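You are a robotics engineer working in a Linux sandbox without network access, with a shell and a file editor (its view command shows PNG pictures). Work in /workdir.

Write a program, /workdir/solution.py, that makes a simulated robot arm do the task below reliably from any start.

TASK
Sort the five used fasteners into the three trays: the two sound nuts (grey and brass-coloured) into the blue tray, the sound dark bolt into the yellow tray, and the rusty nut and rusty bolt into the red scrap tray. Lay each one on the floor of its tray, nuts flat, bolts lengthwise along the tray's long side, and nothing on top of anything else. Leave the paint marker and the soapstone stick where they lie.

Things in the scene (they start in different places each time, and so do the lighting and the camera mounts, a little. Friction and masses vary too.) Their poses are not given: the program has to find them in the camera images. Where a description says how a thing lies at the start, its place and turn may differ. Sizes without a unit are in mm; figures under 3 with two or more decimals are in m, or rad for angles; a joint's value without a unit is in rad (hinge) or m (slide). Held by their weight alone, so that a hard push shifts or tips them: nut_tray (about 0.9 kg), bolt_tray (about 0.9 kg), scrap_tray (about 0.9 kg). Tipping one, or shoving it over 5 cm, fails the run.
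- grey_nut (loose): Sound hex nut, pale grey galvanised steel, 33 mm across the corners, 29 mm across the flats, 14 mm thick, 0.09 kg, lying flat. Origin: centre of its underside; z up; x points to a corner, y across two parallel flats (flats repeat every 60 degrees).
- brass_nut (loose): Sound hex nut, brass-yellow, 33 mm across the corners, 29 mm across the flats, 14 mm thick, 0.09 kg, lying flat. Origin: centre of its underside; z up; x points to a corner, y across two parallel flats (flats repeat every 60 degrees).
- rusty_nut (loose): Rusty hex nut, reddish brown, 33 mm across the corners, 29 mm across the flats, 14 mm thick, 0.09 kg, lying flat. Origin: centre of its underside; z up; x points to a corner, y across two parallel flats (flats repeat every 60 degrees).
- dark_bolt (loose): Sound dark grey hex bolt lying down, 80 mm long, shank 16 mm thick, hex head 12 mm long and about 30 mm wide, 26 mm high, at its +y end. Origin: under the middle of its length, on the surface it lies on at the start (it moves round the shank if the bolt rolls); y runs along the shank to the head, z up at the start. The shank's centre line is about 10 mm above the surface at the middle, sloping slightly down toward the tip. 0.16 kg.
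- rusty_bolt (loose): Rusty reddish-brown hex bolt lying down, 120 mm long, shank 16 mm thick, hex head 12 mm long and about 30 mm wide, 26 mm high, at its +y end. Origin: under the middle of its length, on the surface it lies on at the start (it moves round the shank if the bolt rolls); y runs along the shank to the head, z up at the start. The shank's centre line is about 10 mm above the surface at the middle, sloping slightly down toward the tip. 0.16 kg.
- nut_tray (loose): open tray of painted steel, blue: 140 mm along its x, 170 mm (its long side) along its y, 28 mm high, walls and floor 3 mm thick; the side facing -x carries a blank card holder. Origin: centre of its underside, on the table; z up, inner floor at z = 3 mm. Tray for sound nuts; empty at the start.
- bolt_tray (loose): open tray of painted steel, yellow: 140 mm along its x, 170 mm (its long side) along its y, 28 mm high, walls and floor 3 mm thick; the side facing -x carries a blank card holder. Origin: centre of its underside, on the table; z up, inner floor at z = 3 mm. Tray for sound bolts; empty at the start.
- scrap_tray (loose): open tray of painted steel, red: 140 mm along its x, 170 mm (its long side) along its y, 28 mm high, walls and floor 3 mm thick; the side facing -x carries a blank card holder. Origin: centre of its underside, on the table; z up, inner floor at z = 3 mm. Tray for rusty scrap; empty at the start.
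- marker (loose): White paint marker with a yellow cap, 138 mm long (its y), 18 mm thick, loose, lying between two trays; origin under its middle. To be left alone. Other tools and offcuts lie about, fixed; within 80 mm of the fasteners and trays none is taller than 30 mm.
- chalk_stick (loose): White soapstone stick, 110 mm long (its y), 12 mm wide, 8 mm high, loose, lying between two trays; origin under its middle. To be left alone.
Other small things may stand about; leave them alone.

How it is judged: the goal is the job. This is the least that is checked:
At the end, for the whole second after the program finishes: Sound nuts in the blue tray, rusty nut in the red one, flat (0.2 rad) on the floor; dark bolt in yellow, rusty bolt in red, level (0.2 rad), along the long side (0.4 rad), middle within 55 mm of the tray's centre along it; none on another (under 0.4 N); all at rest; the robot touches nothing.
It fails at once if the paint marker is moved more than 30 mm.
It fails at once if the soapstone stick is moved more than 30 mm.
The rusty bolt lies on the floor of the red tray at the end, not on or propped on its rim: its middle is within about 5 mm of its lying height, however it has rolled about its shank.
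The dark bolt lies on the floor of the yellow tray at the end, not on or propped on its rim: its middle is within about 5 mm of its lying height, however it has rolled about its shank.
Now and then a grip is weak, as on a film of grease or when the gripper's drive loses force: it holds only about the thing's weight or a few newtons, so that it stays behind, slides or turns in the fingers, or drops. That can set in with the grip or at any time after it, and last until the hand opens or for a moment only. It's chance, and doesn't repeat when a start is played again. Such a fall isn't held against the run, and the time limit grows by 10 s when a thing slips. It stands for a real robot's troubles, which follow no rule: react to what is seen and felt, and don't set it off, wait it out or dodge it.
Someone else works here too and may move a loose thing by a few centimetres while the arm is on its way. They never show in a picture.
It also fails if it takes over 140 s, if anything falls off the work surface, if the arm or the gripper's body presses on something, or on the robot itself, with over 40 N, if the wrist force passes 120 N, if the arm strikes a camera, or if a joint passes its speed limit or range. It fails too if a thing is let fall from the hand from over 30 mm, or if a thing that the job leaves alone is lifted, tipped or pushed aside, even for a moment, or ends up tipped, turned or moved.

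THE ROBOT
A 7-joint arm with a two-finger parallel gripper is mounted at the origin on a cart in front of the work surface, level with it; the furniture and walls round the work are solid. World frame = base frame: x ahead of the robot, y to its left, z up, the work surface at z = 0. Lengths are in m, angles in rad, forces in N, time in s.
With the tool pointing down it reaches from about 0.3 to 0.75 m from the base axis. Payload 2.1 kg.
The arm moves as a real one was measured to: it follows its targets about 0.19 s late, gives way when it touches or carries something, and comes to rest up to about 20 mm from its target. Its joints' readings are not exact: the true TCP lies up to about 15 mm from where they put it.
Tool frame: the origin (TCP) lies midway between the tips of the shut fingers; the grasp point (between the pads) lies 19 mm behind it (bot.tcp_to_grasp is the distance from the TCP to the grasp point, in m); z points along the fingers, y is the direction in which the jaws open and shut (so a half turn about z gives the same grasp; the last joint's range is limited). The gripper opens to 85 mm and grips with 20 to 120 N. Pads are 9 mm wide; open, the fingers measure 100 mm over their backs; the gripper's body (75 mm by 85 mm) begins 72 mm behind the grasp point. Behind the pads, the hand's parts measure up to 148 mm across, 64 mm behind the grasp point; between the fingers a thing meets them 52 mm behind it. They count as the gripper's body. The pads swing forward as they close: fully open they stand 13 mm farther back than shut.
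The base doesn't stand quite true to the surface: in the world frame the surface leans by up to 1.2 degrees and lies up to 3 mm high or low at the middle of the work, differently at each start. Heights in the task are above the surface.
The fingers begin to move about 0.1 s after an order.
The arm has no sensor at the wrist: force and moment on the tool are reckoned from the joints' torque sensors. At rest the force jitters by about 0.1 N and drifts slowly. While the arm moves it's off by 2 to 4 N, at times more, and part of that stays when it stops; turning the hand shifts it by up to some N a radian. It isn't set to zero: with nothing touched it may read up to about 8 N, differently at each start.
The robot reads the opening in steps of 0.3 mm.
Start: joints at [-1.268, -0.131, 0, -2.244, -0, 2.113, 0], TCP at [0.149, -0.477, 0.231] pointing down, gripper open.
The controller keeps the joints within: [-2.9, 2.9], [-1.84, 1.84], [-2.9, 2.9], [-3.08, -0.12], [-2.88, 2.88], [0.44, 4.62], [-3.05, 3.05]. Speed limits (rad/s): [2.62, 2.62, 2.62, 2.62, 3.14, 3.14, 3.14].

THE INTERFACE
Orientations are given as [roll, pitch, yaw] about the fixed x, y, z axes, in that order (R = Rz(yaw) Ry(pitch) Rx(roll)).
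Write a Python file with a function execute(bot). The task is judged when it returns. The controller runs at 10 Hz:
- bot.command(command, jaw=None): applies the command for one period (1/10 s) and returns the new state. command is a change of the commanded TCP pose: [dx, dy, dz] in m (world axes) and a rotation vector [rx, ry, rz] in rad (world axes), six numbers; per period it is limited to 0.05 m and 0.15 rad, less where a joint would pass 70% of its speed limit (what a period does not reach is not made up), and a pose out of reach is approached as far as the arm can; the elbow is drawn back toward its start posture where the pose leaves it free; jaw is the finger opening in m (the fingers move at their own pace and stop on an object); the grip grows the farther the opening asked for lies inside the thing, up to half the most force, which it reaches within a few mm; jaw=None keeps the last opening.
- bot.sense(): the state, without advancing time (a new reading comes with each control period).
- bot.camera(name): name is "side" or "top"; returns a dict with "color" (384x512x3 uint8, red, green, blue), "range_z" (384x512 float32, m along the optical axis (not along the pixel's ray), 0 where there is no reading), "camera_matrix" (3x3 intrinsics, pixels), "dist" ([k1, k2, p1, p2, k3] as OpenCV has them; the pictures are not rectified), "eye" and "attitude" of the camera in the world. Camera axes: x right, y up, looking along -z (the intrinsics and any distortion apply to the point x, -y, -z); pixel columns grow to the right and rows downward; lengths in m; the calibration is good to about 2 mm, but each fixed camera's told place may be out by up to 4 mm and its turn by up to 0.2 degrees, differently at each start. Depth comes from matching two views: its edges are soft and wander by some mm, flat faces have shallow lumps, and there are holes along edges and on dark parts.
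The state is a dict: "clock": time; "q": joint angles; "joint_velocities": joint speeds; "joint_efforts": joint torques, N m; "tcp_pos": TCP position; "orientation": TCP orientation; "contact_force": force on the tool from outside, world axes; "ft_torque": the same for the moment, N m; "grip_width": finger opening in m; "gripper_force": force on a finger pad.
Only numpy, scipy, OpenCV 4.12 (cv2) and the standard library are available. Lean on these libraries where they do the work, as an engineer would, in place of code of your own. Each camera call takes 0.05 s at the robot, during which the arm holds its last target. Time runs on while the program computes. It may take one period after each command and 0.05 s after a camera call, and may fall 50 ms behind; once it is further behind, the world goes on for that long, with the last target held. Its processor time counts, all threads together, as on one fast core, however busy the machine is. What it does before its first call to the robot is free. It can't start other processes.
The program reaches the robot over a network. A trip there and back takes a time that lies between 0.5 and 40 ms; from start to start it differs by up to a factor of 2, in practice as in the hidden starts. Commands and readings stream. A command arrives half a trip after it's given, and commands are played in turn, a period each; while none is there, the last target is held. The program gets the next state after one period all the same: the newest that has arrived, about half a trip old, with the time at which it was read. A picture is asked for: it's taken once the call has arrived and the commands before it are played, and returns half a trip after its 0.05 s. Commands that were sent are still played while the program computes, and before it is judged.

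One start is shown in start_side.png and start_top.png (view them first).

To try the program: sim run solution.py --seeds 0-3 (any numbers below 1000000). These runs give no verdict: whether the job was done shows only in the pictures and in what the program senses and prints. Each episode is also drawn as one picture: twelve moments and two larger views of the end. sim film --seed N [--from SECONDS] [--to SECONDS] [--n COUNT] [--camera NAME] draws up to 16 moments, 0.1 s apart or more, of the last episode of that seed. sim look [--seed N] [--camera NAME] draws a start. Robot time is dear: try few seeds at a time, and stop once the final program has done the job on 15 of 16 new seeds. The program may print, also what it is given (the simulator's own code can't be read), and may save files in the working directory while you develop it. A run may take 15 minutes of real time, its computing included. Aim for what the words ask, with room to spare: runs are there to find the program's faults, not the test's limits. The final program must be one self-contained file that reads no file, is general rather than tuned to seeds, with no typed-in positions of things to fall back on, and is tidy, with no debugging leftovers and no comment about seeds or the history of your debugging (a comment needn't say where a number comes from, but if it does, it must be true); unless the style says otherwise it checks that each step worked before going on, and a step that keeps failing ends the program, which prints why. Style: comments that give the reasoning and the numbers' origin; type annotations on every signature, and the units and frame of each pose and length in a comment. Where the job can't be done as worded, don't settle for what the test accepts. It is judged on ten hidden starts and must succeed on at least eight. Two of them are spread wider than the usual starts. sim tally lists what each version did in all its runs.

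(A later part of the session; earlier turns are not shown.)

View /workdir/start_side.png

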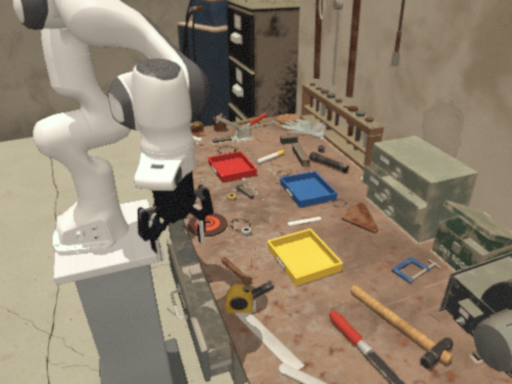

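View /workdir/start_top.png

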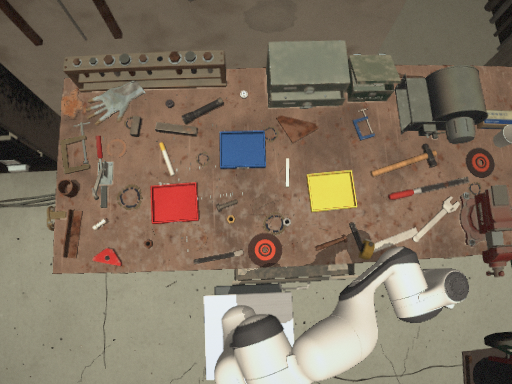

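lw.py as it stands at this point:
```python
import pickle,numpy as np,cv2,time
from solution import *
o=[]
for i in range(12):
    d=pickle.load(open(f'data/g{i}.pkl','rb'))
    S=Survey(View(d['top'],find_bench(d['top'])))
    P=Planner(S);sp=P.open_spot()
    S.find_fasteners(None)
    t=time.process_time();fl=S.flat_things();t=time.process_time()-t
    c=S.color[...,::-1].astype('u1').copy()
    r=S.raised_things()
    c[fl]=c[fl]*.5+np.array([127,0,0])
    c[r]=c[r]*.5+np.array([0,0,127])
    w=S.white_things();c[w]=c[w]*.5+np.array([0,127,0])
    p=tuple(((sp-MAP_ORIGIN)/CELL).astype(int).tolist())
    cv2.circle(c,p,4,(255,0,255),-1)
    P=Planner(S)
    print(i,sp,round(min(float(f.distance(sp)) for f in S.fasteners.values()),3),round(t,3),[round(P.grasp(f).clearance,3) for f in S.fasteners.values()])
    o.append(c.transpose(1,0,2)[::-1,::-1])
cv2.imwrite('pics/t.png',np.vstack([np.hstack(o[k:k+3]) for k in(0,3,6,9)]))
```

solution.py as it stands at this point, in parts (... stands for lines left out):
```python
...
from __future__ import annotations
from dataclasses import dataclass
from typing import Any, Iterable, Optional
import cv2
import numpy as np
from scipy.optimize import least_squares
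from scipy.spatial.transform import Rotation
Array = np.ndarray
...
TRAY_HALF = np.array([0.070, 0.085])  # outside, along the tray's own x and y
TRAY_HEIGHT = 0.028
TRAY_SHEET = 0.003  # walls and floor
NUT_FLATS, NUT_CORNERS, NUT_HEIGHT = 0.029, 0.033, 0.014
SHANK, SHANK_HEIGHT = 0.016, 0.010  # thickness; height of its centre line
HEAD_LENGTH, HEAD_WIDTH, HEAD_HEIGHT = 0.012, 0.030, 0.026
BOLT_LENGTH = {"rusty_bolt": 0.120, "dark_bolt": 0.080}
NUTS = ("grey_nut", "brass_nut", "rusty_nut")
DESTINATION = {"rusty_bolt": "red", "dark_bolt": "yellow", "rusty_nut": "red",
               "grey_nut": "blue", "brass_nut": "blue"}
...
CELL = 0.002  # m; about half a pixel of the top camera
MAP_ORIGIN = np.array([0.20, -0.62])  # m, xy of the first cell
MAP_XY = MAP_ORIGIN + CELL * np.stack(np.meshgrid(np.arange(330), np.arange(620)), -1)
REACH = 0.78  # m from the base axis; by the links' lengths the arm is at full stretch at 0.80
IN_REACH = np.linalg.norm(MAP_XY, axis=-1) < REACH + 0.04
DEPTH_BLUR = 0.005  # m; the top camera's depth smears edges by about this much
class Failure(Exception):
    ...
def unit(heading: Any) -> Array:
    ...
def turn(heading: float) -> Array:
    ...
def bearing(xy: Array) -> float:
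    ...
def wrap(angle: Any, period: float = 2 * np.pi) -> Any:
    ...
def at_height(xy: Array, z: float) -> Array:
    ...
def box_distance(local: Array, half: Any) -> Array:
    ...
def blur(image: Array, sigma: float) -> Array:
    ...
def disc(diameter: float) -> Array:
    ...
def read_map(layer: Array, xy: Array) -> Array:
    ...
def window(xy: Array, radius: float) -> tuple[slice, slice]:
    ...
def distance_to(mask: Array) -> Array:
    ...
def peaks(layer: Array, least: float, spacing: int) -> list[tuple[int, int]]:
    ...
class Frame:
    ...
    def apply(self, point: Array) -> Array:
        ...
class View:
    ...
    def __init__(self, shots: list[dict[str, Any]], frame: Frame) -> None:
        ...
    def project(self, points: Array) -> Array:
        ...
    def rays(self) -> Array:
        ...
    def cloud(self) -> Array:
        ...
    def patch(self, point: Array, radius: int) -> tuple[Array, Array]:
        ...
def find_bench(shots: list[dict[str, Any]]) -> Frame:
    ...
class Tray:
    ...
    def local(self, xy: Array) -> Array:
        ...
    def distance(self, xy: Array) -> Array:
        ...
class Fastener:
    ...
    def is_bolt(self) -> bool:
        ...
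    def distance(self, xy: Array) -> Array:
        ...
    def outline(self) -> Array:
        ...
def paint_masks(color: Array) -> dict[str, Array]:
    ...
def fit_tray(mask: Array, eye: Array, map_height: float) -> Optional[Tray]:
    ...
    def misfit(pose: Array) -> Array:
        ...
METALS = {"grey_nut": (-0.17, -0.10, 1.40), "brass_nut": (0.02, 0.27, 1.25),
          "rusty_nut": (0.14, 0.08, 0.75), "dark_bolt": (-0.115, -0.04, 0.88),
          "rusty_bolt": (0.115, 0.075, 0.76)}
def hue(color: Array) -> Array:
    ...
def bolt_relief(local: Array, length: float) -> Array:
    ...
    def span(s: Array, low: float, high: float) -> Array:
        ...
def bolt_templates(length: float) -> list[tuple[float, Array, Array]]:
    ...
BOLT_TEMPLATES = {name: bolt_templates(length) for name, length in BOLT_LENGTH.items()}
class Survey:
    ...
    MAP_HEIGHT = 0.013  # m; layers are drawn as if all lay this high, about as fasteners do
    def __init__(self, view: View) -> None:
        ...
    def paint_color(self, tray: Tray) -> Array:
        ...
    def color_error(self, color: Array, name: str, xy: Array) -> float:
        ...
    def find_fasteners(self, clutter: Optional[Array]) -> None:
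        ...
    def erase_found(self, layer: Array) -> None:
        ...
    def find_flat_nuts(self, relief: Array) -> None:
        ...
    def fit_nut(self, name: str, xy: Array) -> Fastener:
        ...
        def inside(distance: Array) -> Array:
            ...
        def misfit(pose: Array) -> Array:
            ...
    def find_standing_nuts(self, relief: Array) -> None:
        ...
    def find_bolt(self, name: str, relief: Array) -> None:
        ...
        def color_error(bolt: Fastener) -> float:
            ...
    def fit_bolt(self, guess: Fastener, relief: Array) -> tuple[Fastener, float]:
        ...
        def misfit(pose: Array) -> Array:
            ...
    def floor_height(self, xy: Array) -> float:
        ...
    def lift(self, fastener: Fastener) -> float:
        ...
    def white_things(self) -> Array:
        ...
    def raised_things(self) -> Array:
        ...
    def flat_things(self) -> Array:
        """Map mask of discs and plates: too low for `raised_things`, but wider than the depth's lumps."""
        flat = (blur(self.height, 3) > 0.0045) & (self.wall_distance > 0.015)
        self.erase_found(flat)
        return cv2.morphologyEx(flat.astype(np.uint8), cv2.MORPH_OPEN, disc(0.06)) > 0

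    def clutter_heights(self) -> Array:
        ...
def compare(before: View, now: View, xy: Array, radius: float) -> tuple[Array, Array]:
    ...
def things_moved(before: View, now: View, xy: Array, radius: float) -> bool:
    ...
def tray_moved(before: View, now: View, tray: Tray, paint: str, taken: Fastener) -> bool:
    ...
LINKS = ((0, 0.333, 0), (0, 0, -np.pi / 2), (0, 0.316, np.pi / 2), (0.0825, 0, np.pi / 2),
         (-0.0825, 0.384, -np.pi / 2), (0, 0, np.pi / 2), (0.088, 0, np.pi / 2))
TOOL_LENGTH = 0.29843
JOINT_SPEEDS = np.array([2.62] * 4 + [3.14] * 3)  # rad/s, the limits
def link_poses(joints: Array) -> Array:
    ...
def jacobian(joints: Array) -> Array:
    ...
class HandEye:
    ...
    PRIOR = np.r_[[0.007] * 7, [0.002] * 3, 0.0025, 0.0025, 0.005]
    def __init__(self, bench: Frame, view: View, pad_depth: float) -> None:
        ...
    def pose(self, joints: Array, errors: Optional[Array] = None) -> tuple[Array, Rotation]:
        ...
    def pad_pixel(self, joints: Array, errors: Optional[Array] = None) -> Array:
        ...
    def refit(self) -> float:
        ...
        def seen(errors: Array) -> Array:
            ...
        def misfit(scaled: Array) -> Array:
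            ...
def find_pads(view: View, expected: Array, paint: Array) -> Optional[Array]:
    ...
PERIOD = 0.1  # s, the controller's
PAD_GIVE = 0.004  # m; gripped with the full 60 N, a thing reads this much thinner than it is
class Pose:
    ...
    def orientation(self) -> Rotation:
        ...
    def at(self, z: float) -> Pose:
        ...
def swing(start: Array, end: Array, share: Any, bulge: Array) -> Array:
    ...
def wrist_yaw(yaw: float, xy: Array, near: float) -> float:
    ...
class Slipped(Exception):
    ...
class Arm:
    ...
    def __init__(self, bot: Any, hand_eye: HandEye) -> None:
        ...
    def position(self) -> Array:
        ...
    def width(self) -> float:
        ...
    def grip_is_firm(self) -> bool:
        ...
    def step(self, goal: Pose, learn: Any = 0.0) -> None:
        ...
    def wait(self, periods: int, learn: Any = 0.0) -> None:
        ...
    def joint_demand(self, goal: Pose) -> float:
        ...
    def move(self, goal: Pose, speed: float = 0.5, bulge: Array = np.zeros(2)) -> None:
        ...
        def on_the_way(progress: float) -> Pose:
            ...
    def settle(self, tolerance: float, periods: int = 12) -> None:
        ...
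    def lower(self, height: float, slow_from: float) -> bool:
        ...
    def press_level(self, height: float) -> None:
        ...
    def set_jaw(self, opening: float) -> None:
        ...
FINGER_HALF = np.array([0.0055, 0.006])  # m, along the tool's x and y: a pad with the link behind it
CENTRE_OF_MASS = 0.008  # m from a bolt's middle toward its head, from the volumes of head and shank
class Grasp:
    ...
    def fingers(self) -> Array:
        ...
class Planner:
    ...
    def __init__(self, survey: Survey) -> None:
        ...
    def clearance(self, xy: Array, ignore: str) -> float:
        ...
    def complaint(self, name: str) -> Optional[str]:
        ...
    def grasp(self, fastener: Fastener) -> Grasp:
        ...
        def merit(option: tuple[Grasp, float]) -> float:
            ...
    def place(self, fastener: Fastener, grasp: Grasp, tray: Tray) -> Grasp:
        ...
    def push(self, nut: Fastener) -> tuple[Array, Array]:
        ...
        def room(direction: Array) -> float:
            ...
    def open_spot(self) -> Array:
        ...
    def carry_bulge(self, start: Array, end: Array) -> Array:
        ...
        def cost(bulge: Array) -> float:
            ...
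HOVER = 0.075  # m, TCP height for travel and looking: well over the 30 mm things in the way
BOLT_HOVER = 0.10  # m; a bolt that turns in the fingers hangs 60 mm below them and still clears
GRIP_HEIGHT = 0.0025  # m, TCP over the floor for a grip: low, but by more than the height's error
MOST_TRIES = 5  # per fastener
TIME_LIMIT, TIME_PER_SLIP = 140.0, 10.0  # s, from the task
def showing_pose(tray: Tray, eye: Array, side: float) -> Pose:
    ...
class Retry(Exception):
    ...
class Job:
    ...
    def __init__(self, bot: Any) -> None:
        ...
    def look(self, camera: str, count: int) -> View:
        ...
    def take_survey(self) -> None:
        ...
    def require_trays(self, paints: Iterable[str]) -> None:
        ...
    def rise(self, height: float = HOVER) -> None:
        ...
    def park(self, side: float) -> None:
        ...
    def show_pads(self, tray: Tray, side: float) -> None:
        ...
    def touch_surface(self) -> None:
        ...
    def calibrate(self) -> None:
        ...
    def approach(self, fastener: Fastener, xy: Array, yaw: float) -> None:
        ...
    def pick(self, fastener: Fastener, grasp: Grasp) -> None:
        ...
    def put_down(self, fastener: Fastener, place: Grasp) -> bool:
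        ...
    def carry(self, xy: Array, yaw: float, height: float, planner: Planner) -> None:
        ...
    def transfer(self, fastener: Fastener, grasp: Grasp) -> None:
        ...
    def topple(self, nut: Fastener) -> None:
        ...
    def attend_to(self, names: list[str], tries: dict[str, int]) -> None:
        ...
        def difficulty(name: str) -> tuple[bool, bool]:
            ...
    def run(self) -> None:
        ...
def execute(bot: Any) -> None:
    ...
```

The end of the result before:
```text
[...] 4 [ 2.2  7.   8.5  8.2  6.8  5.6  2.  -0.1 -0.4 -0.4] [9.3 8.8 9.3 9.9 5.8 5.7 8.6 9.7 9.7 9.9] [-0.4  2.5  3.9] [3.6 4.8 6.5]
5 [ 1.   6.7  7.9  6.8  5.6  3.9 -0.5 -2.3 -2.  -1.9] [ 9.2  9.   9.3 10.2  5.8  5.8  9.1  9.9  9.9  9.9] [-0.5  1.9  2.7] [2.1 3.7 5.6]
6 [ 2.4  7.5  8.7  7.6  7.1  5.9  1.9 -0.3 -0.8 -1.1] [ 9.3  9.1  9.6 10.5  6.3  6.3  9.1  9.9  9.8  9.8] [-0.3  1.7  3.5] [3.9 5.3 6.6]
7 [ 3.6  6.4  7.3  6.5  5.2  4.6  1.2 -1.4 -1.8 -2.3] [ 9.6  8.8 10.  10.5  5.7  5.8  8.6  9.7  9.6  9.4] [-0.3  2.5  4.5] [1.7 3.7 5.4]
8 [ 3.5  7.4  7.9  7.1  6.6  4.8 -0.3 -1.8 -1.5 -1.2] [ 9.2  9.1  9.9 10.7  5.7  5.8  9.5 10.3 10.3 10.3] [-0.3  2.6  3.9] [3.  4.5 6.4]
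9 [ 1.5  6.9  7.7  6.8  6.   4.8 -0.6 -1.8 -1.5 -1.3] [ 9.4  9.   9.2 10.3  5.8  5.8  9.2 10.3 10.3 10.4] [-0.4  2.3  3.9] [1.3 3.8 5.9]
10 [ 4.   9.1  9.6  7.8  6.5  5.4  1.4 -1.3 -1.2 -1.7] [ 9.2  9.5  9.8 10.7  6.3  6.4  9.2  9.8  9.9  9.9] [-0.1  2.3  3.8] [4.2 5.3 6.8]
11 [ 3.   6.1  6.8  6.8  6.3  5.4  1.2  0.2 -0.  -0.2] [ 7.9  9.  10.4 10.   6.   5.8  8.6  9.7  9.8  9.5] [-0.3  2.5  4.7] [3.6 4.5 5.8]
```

```bash
cd /workdir && python - <<'E'
s=open('solution.py').read()
s=s.replace('''        flat = (blur(self.height, 3) > 0.0045) & (self.wall_distance > 0.015)
''','''        # A grinding disc shows 5 to 8 mm high; 3 mm is the middle of its blurred edge.
        flat = (blur(np.minimum(self.height, 0.008), 5) > 0.003) & (self.wall_distance > 0.015)
''').replace("cv2.MORPH_OPEN, disc(0.06))","cv2.MORPH_OPEN, disc(0.07))")
open('solution.py','w').write(s)
E
python lw.py
```

View /workdir/pics/t.png

```text
0 [ 0.448 -0.038] 0.065 0.016 [0.028, 0.032, 0.083, 0.079, 0.038]
1 [0.434 0.016] 0.072 0.017 [0.055, 0.071, 0.04, 0.078, 0.078]
2 [0.406 0.008] 0.072 0.024 [0.034, 0.033, 0.08, 0.017, 0.083]
3 [ 0.442 -0.054] 0.063 0.025 [0.034, 0.081, 0.048, 0.037, 0.055]
4 [ 0.43  -0.044] 0.07 0.024 [0.105, 0.058, 0.019, 0.095, 0.046]
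5 [ 0.436 -0.01 ] 0.069 0.016 [0.043, 0.058, 0.034, 0.056, 0.077]
6 [0.418 0.034] 0.066 0.023 [0.115, 0.033, 0.051, 0.042, 0.042]
7 [ 0.508 -0.018] 0.065 0.022 [0.036, 0.089, 0.069, 0.049, 0.041]
8 [0.422 0.   ] 0.098 0.024 [0.112, 0.008, 0.038, 0.038, 0.037]
9 [ 0.42  -0.052] 0.093 0.024 [0.028, 0.056, 0.032, 0.061, 0.042]
10 [0.408 0.018] 0.069 0.023 [0.03, 0.075, 0.091, 0.04, 0.093]
11 [0.392 0.036] 0.069 0.016 [0.01, 0.063, 0.024, 0.026, 0.087]
```

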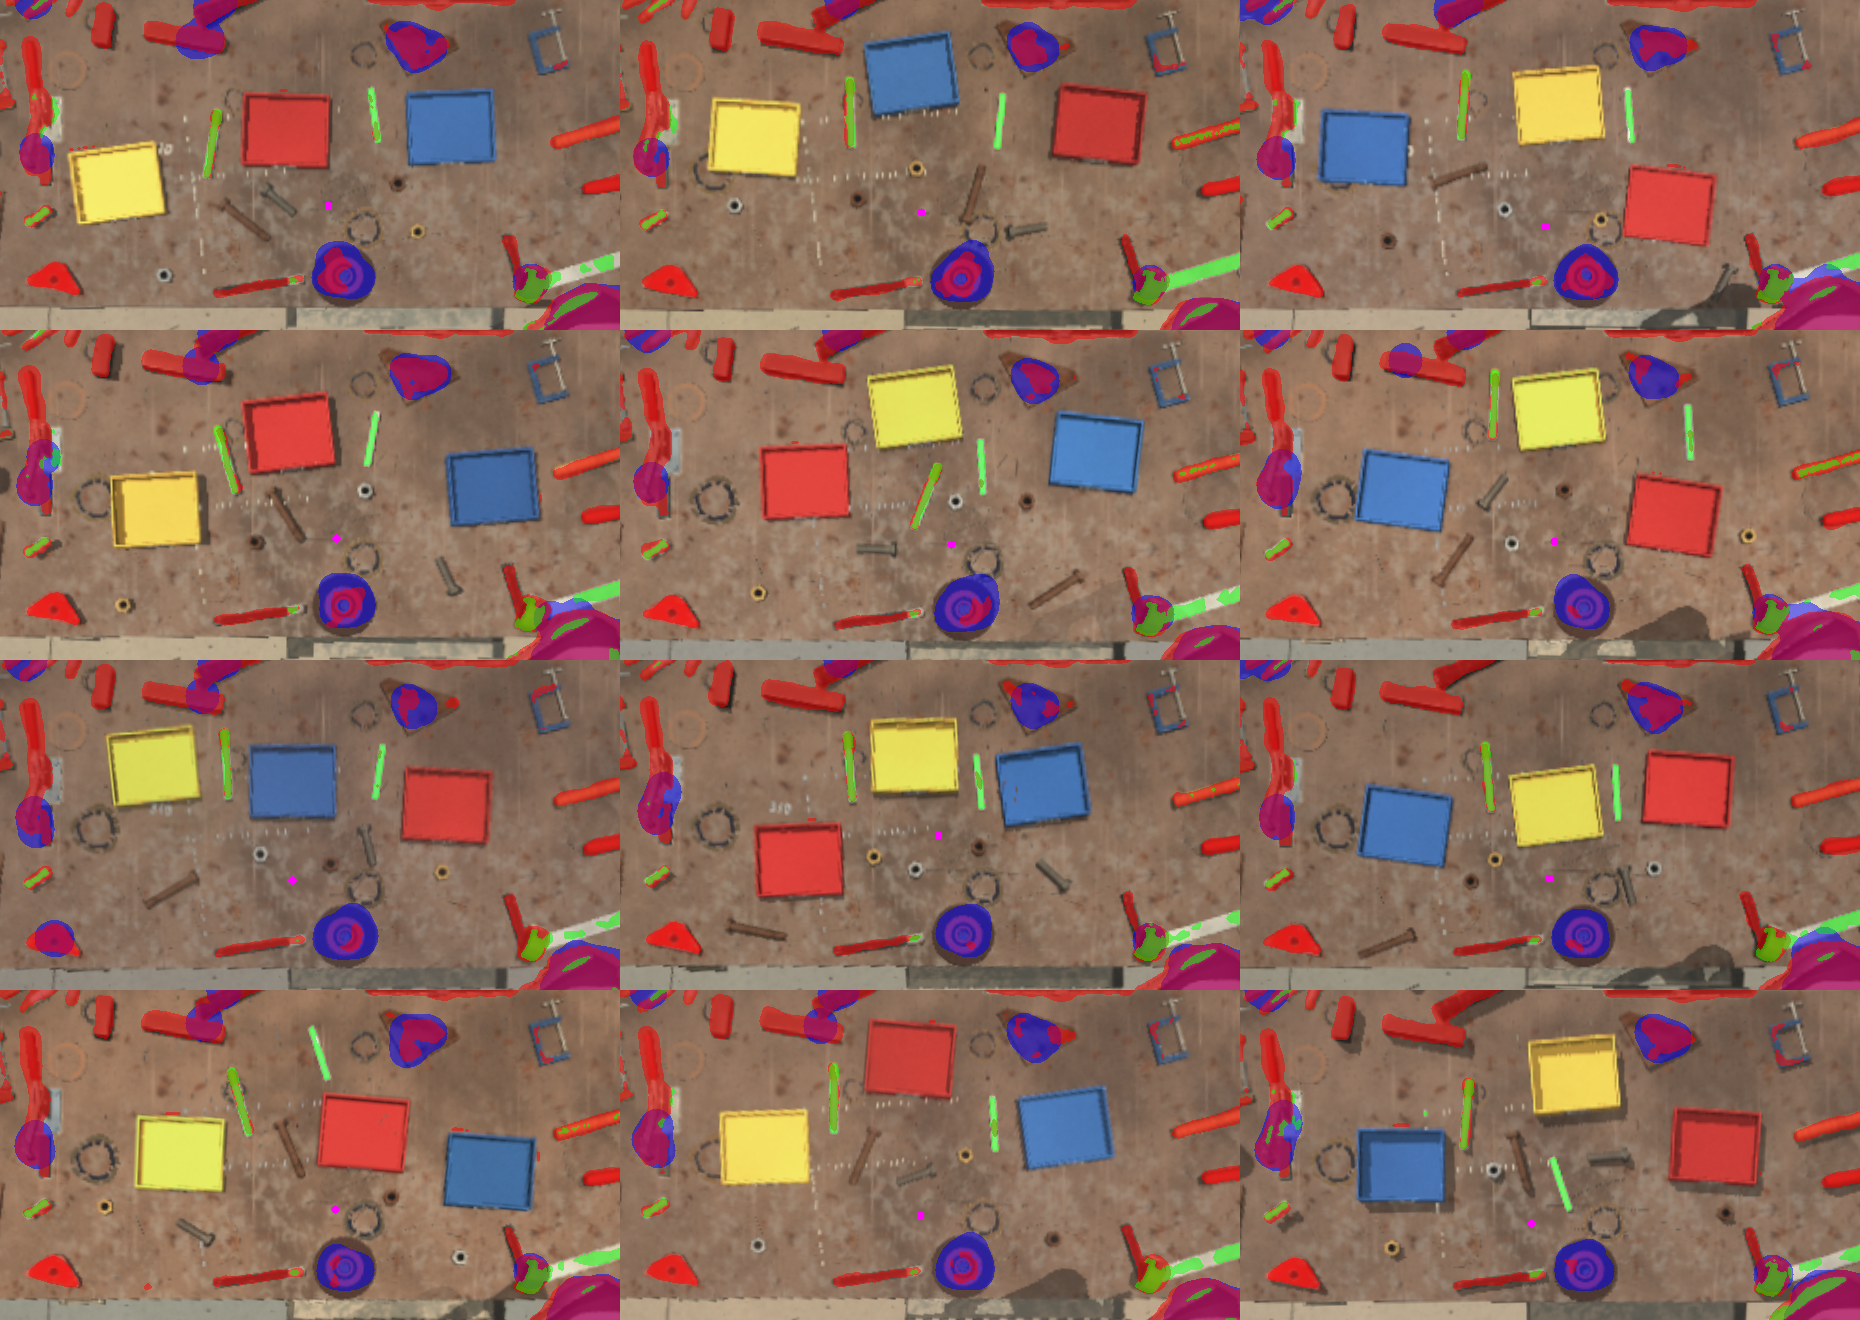

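```bash
cd /workdir && awk 'length>110' solution.py; md5sum solution.py; sim run solution.py --seeds 100-102
```

```text
ec3df0ad68815f7449d3d321be2b6293  solution.py
seed 100: ran (87.85 s, 1.69 s of it while the program computed)
  peaks (forces smoothed over 0.04 s; joint_speed as a share of its limit): {'wrist_N': 15.67, 'joint_speed': 0.56}
  printed:
    All five fasteners lie in their trays.
seed 101: ran (87.91 s, 1.87 s of it while the program computed)
  peaks (forces smoothed over 0.04 s; joint_speed as a share of its limit): {'wrist_N': 16.5, 'joint_speed': 0.52}
  printed:
    All five fasteners lie in their trays.
seed 102: ran (87.94 s, 1.84 s of it while the program computed)
  peaks (forces smoothed over 0.04 s; joint_speed as a share of its limit): {'wrist_N': 14.55, 'joint_speed': 0.52}; upsets: ['grey_nut was moved 26 mm at 4.0 s']
  printed:
    All five fasteners lie in their trays.
seed 100 drawn, picture: /workdir/pics/film_35_100.png
seed 101 drawn, picture: /workdir/pics/film_35_101.png
seed 102 drawn, picture: /workdir/pics/film_35_102.png
3 run
```

View /workdir/pics/film_35_100.png

View /workdir/pics/film_35_101.png

View /workdir/pics/film_35_102.png

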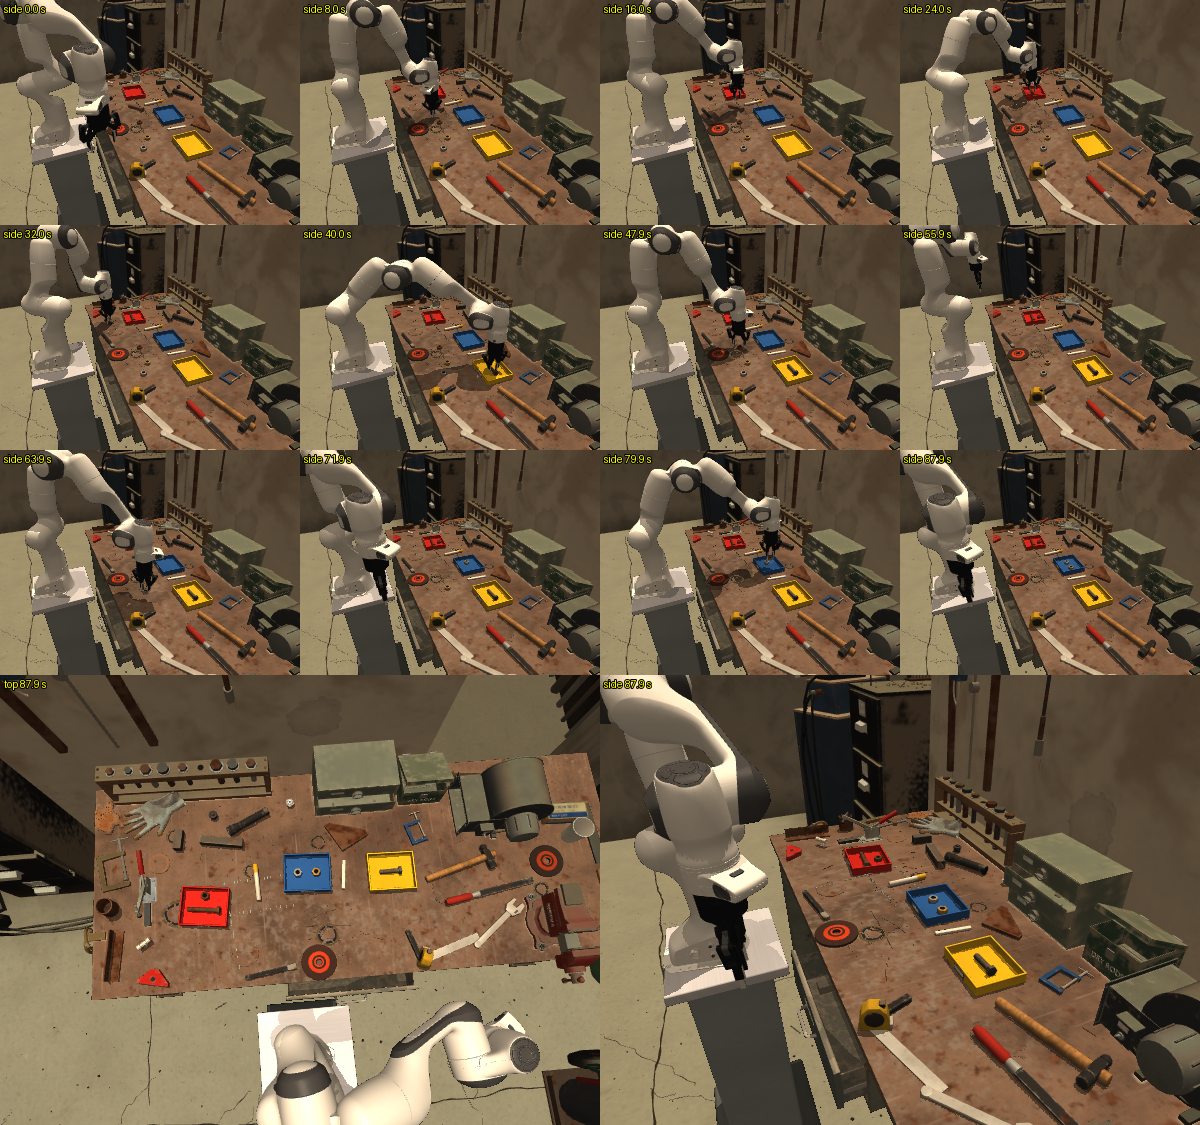

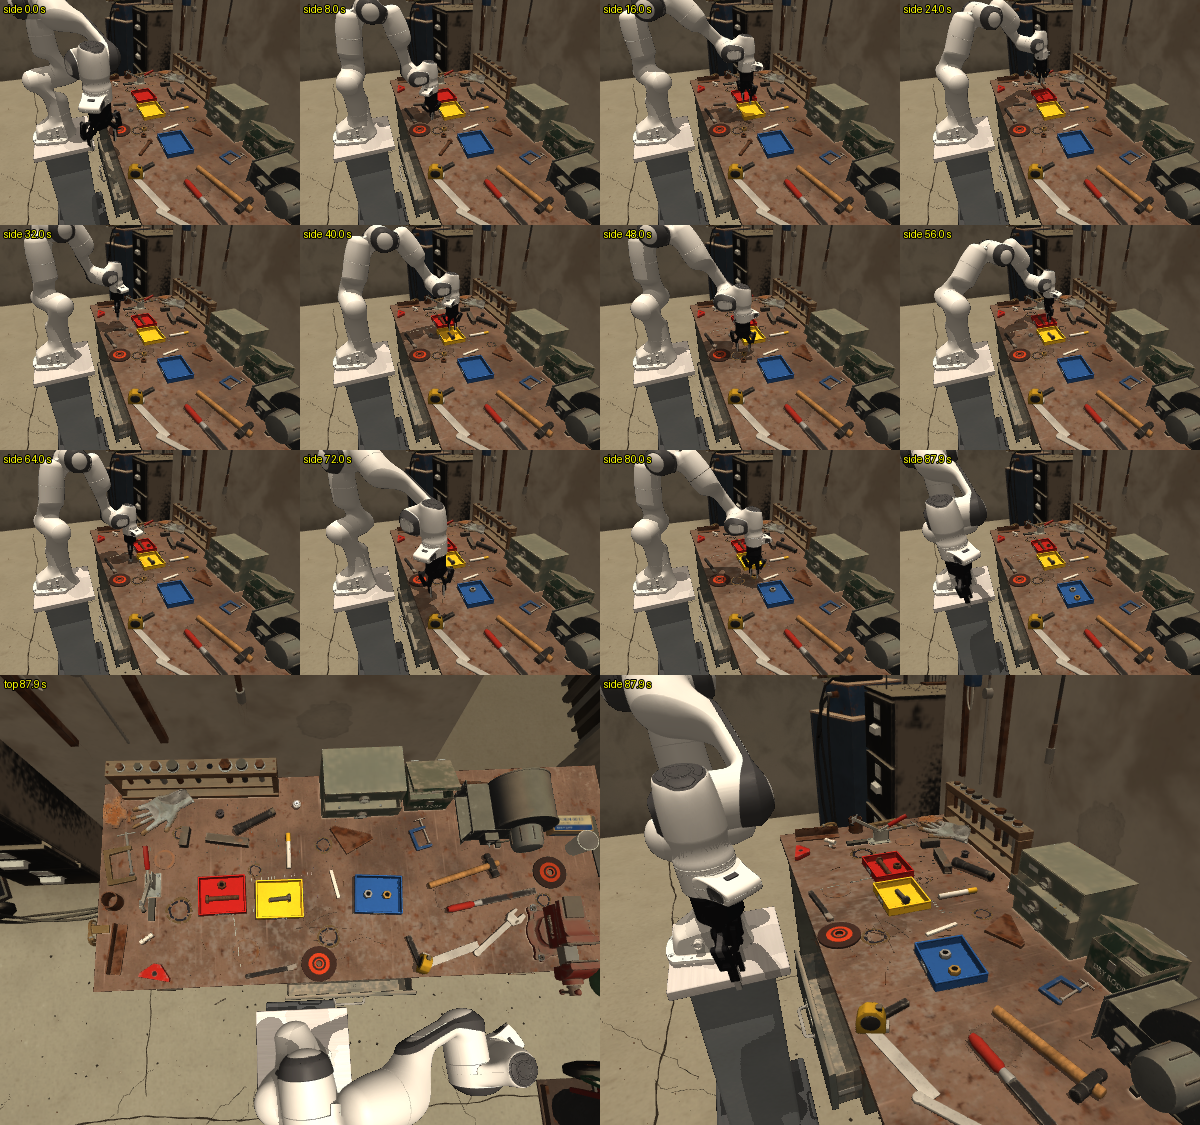

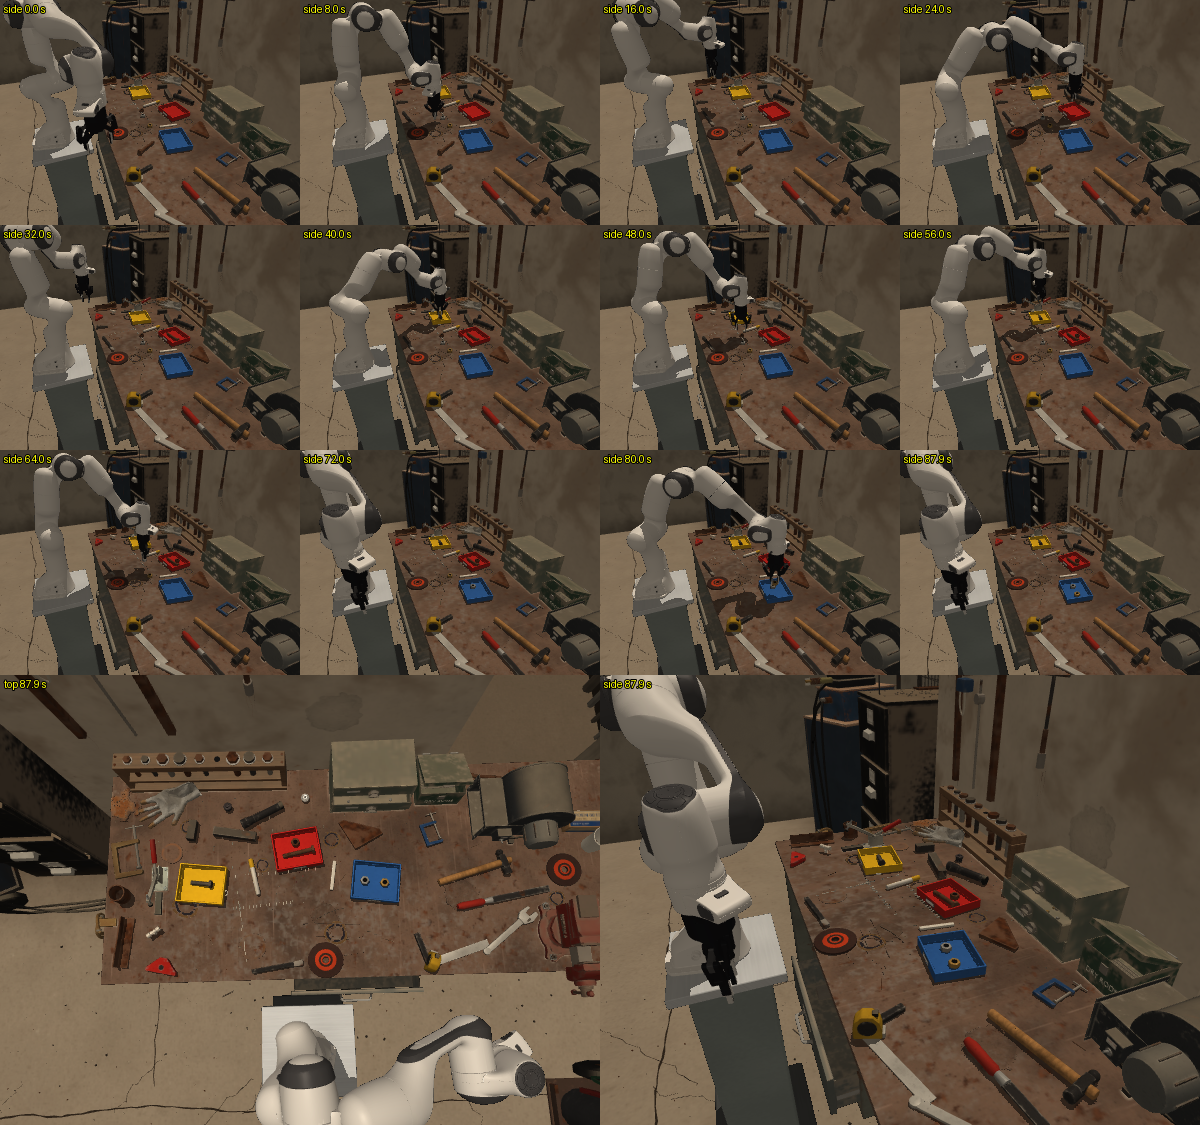

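```bash
cd /workdir && sim run solution.py --seeds 103-106; cat > ends.py <<'E'
import sys,glob,cv2,numpy as np
o=[]
for s in sys.argv[1:]:
    f=sorted(glob.glob(f'pics/film_*_{s}.png'),key=lambda p:int(p.split('_')[1]))[-1]
    a=cv2.imread(f);top=cv2.resize(a[790:1010,130:470],None,fx=2.6,fy=2.6,interpolation=cv2.INTER_CUBIC)
    side=cv2.resize(a[810:1030,780:1080],None,fx=2.6,fy=2.6,interpolation=cv2.INTER_CUBIC)
    x=np.hstack([top,side]);cv2.putText(x,s,(5,25),0,.9,(0,255,255),2);o.append(x)
cv2.imwrite('pics/ends.png',np.vstack(o))
E
python ends.py 103 104 105 106
```

View /workdir/pics/ends.png

```text
seed 103: ran (85.11 s, 1.73 s of it while the program computed)
  peaks (forces smoothed over 0.04 s; joint_speed as a share of its limit): {'wrist_N': 16.38, 'joint_speed': 0.53}; upsets: ['grey_nut was moved 18 mm at 4.0 s']
  printed:
    All five fasteners lie in their trays.
seed 104: ran (86.58 s, 1.81 s of it while the program computed)
  peaks (forces smoothed over 0.04 s; joint_speed as a share of its limit): {'wrist_N': 18.33, 'joint_speed': 0.53}
  printed:
    All five fasteners lie in their trays.
seed 105: ran (90.26 s, 2.09 s of it while the program computed)
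  peaks (forces smoothed over 0.04 s; joint_speed as a share of its limit): {'wrist_N': 15.88, 'joint_speed': 0.53}; upsets: ['grey_nut was moved 29 mm at 10.4 s']
  printed:
    All five fasteners lie in their trays.
seed 106: ran (10.17 s)
  peaks (forces smoothed over 0.04 s; joint_speed as a share of its limit): {'wrist_N': 14.98, 'joint_speed': 0.46}
  printed:
    Stopped: the hand ran into something at [ 0.423 -0.013  0.01 ]
seed 103 drawn, picture: /workdir/pics/film_39_103.png
seed 104 drawn, picture: /workdir/pics/film_39_104.png
seed 105 drawn, picture: /workdir/pics/film_39_105.png
seed 106 drawn, picture: /workdir/pics/film_39_106.png
4 run
```

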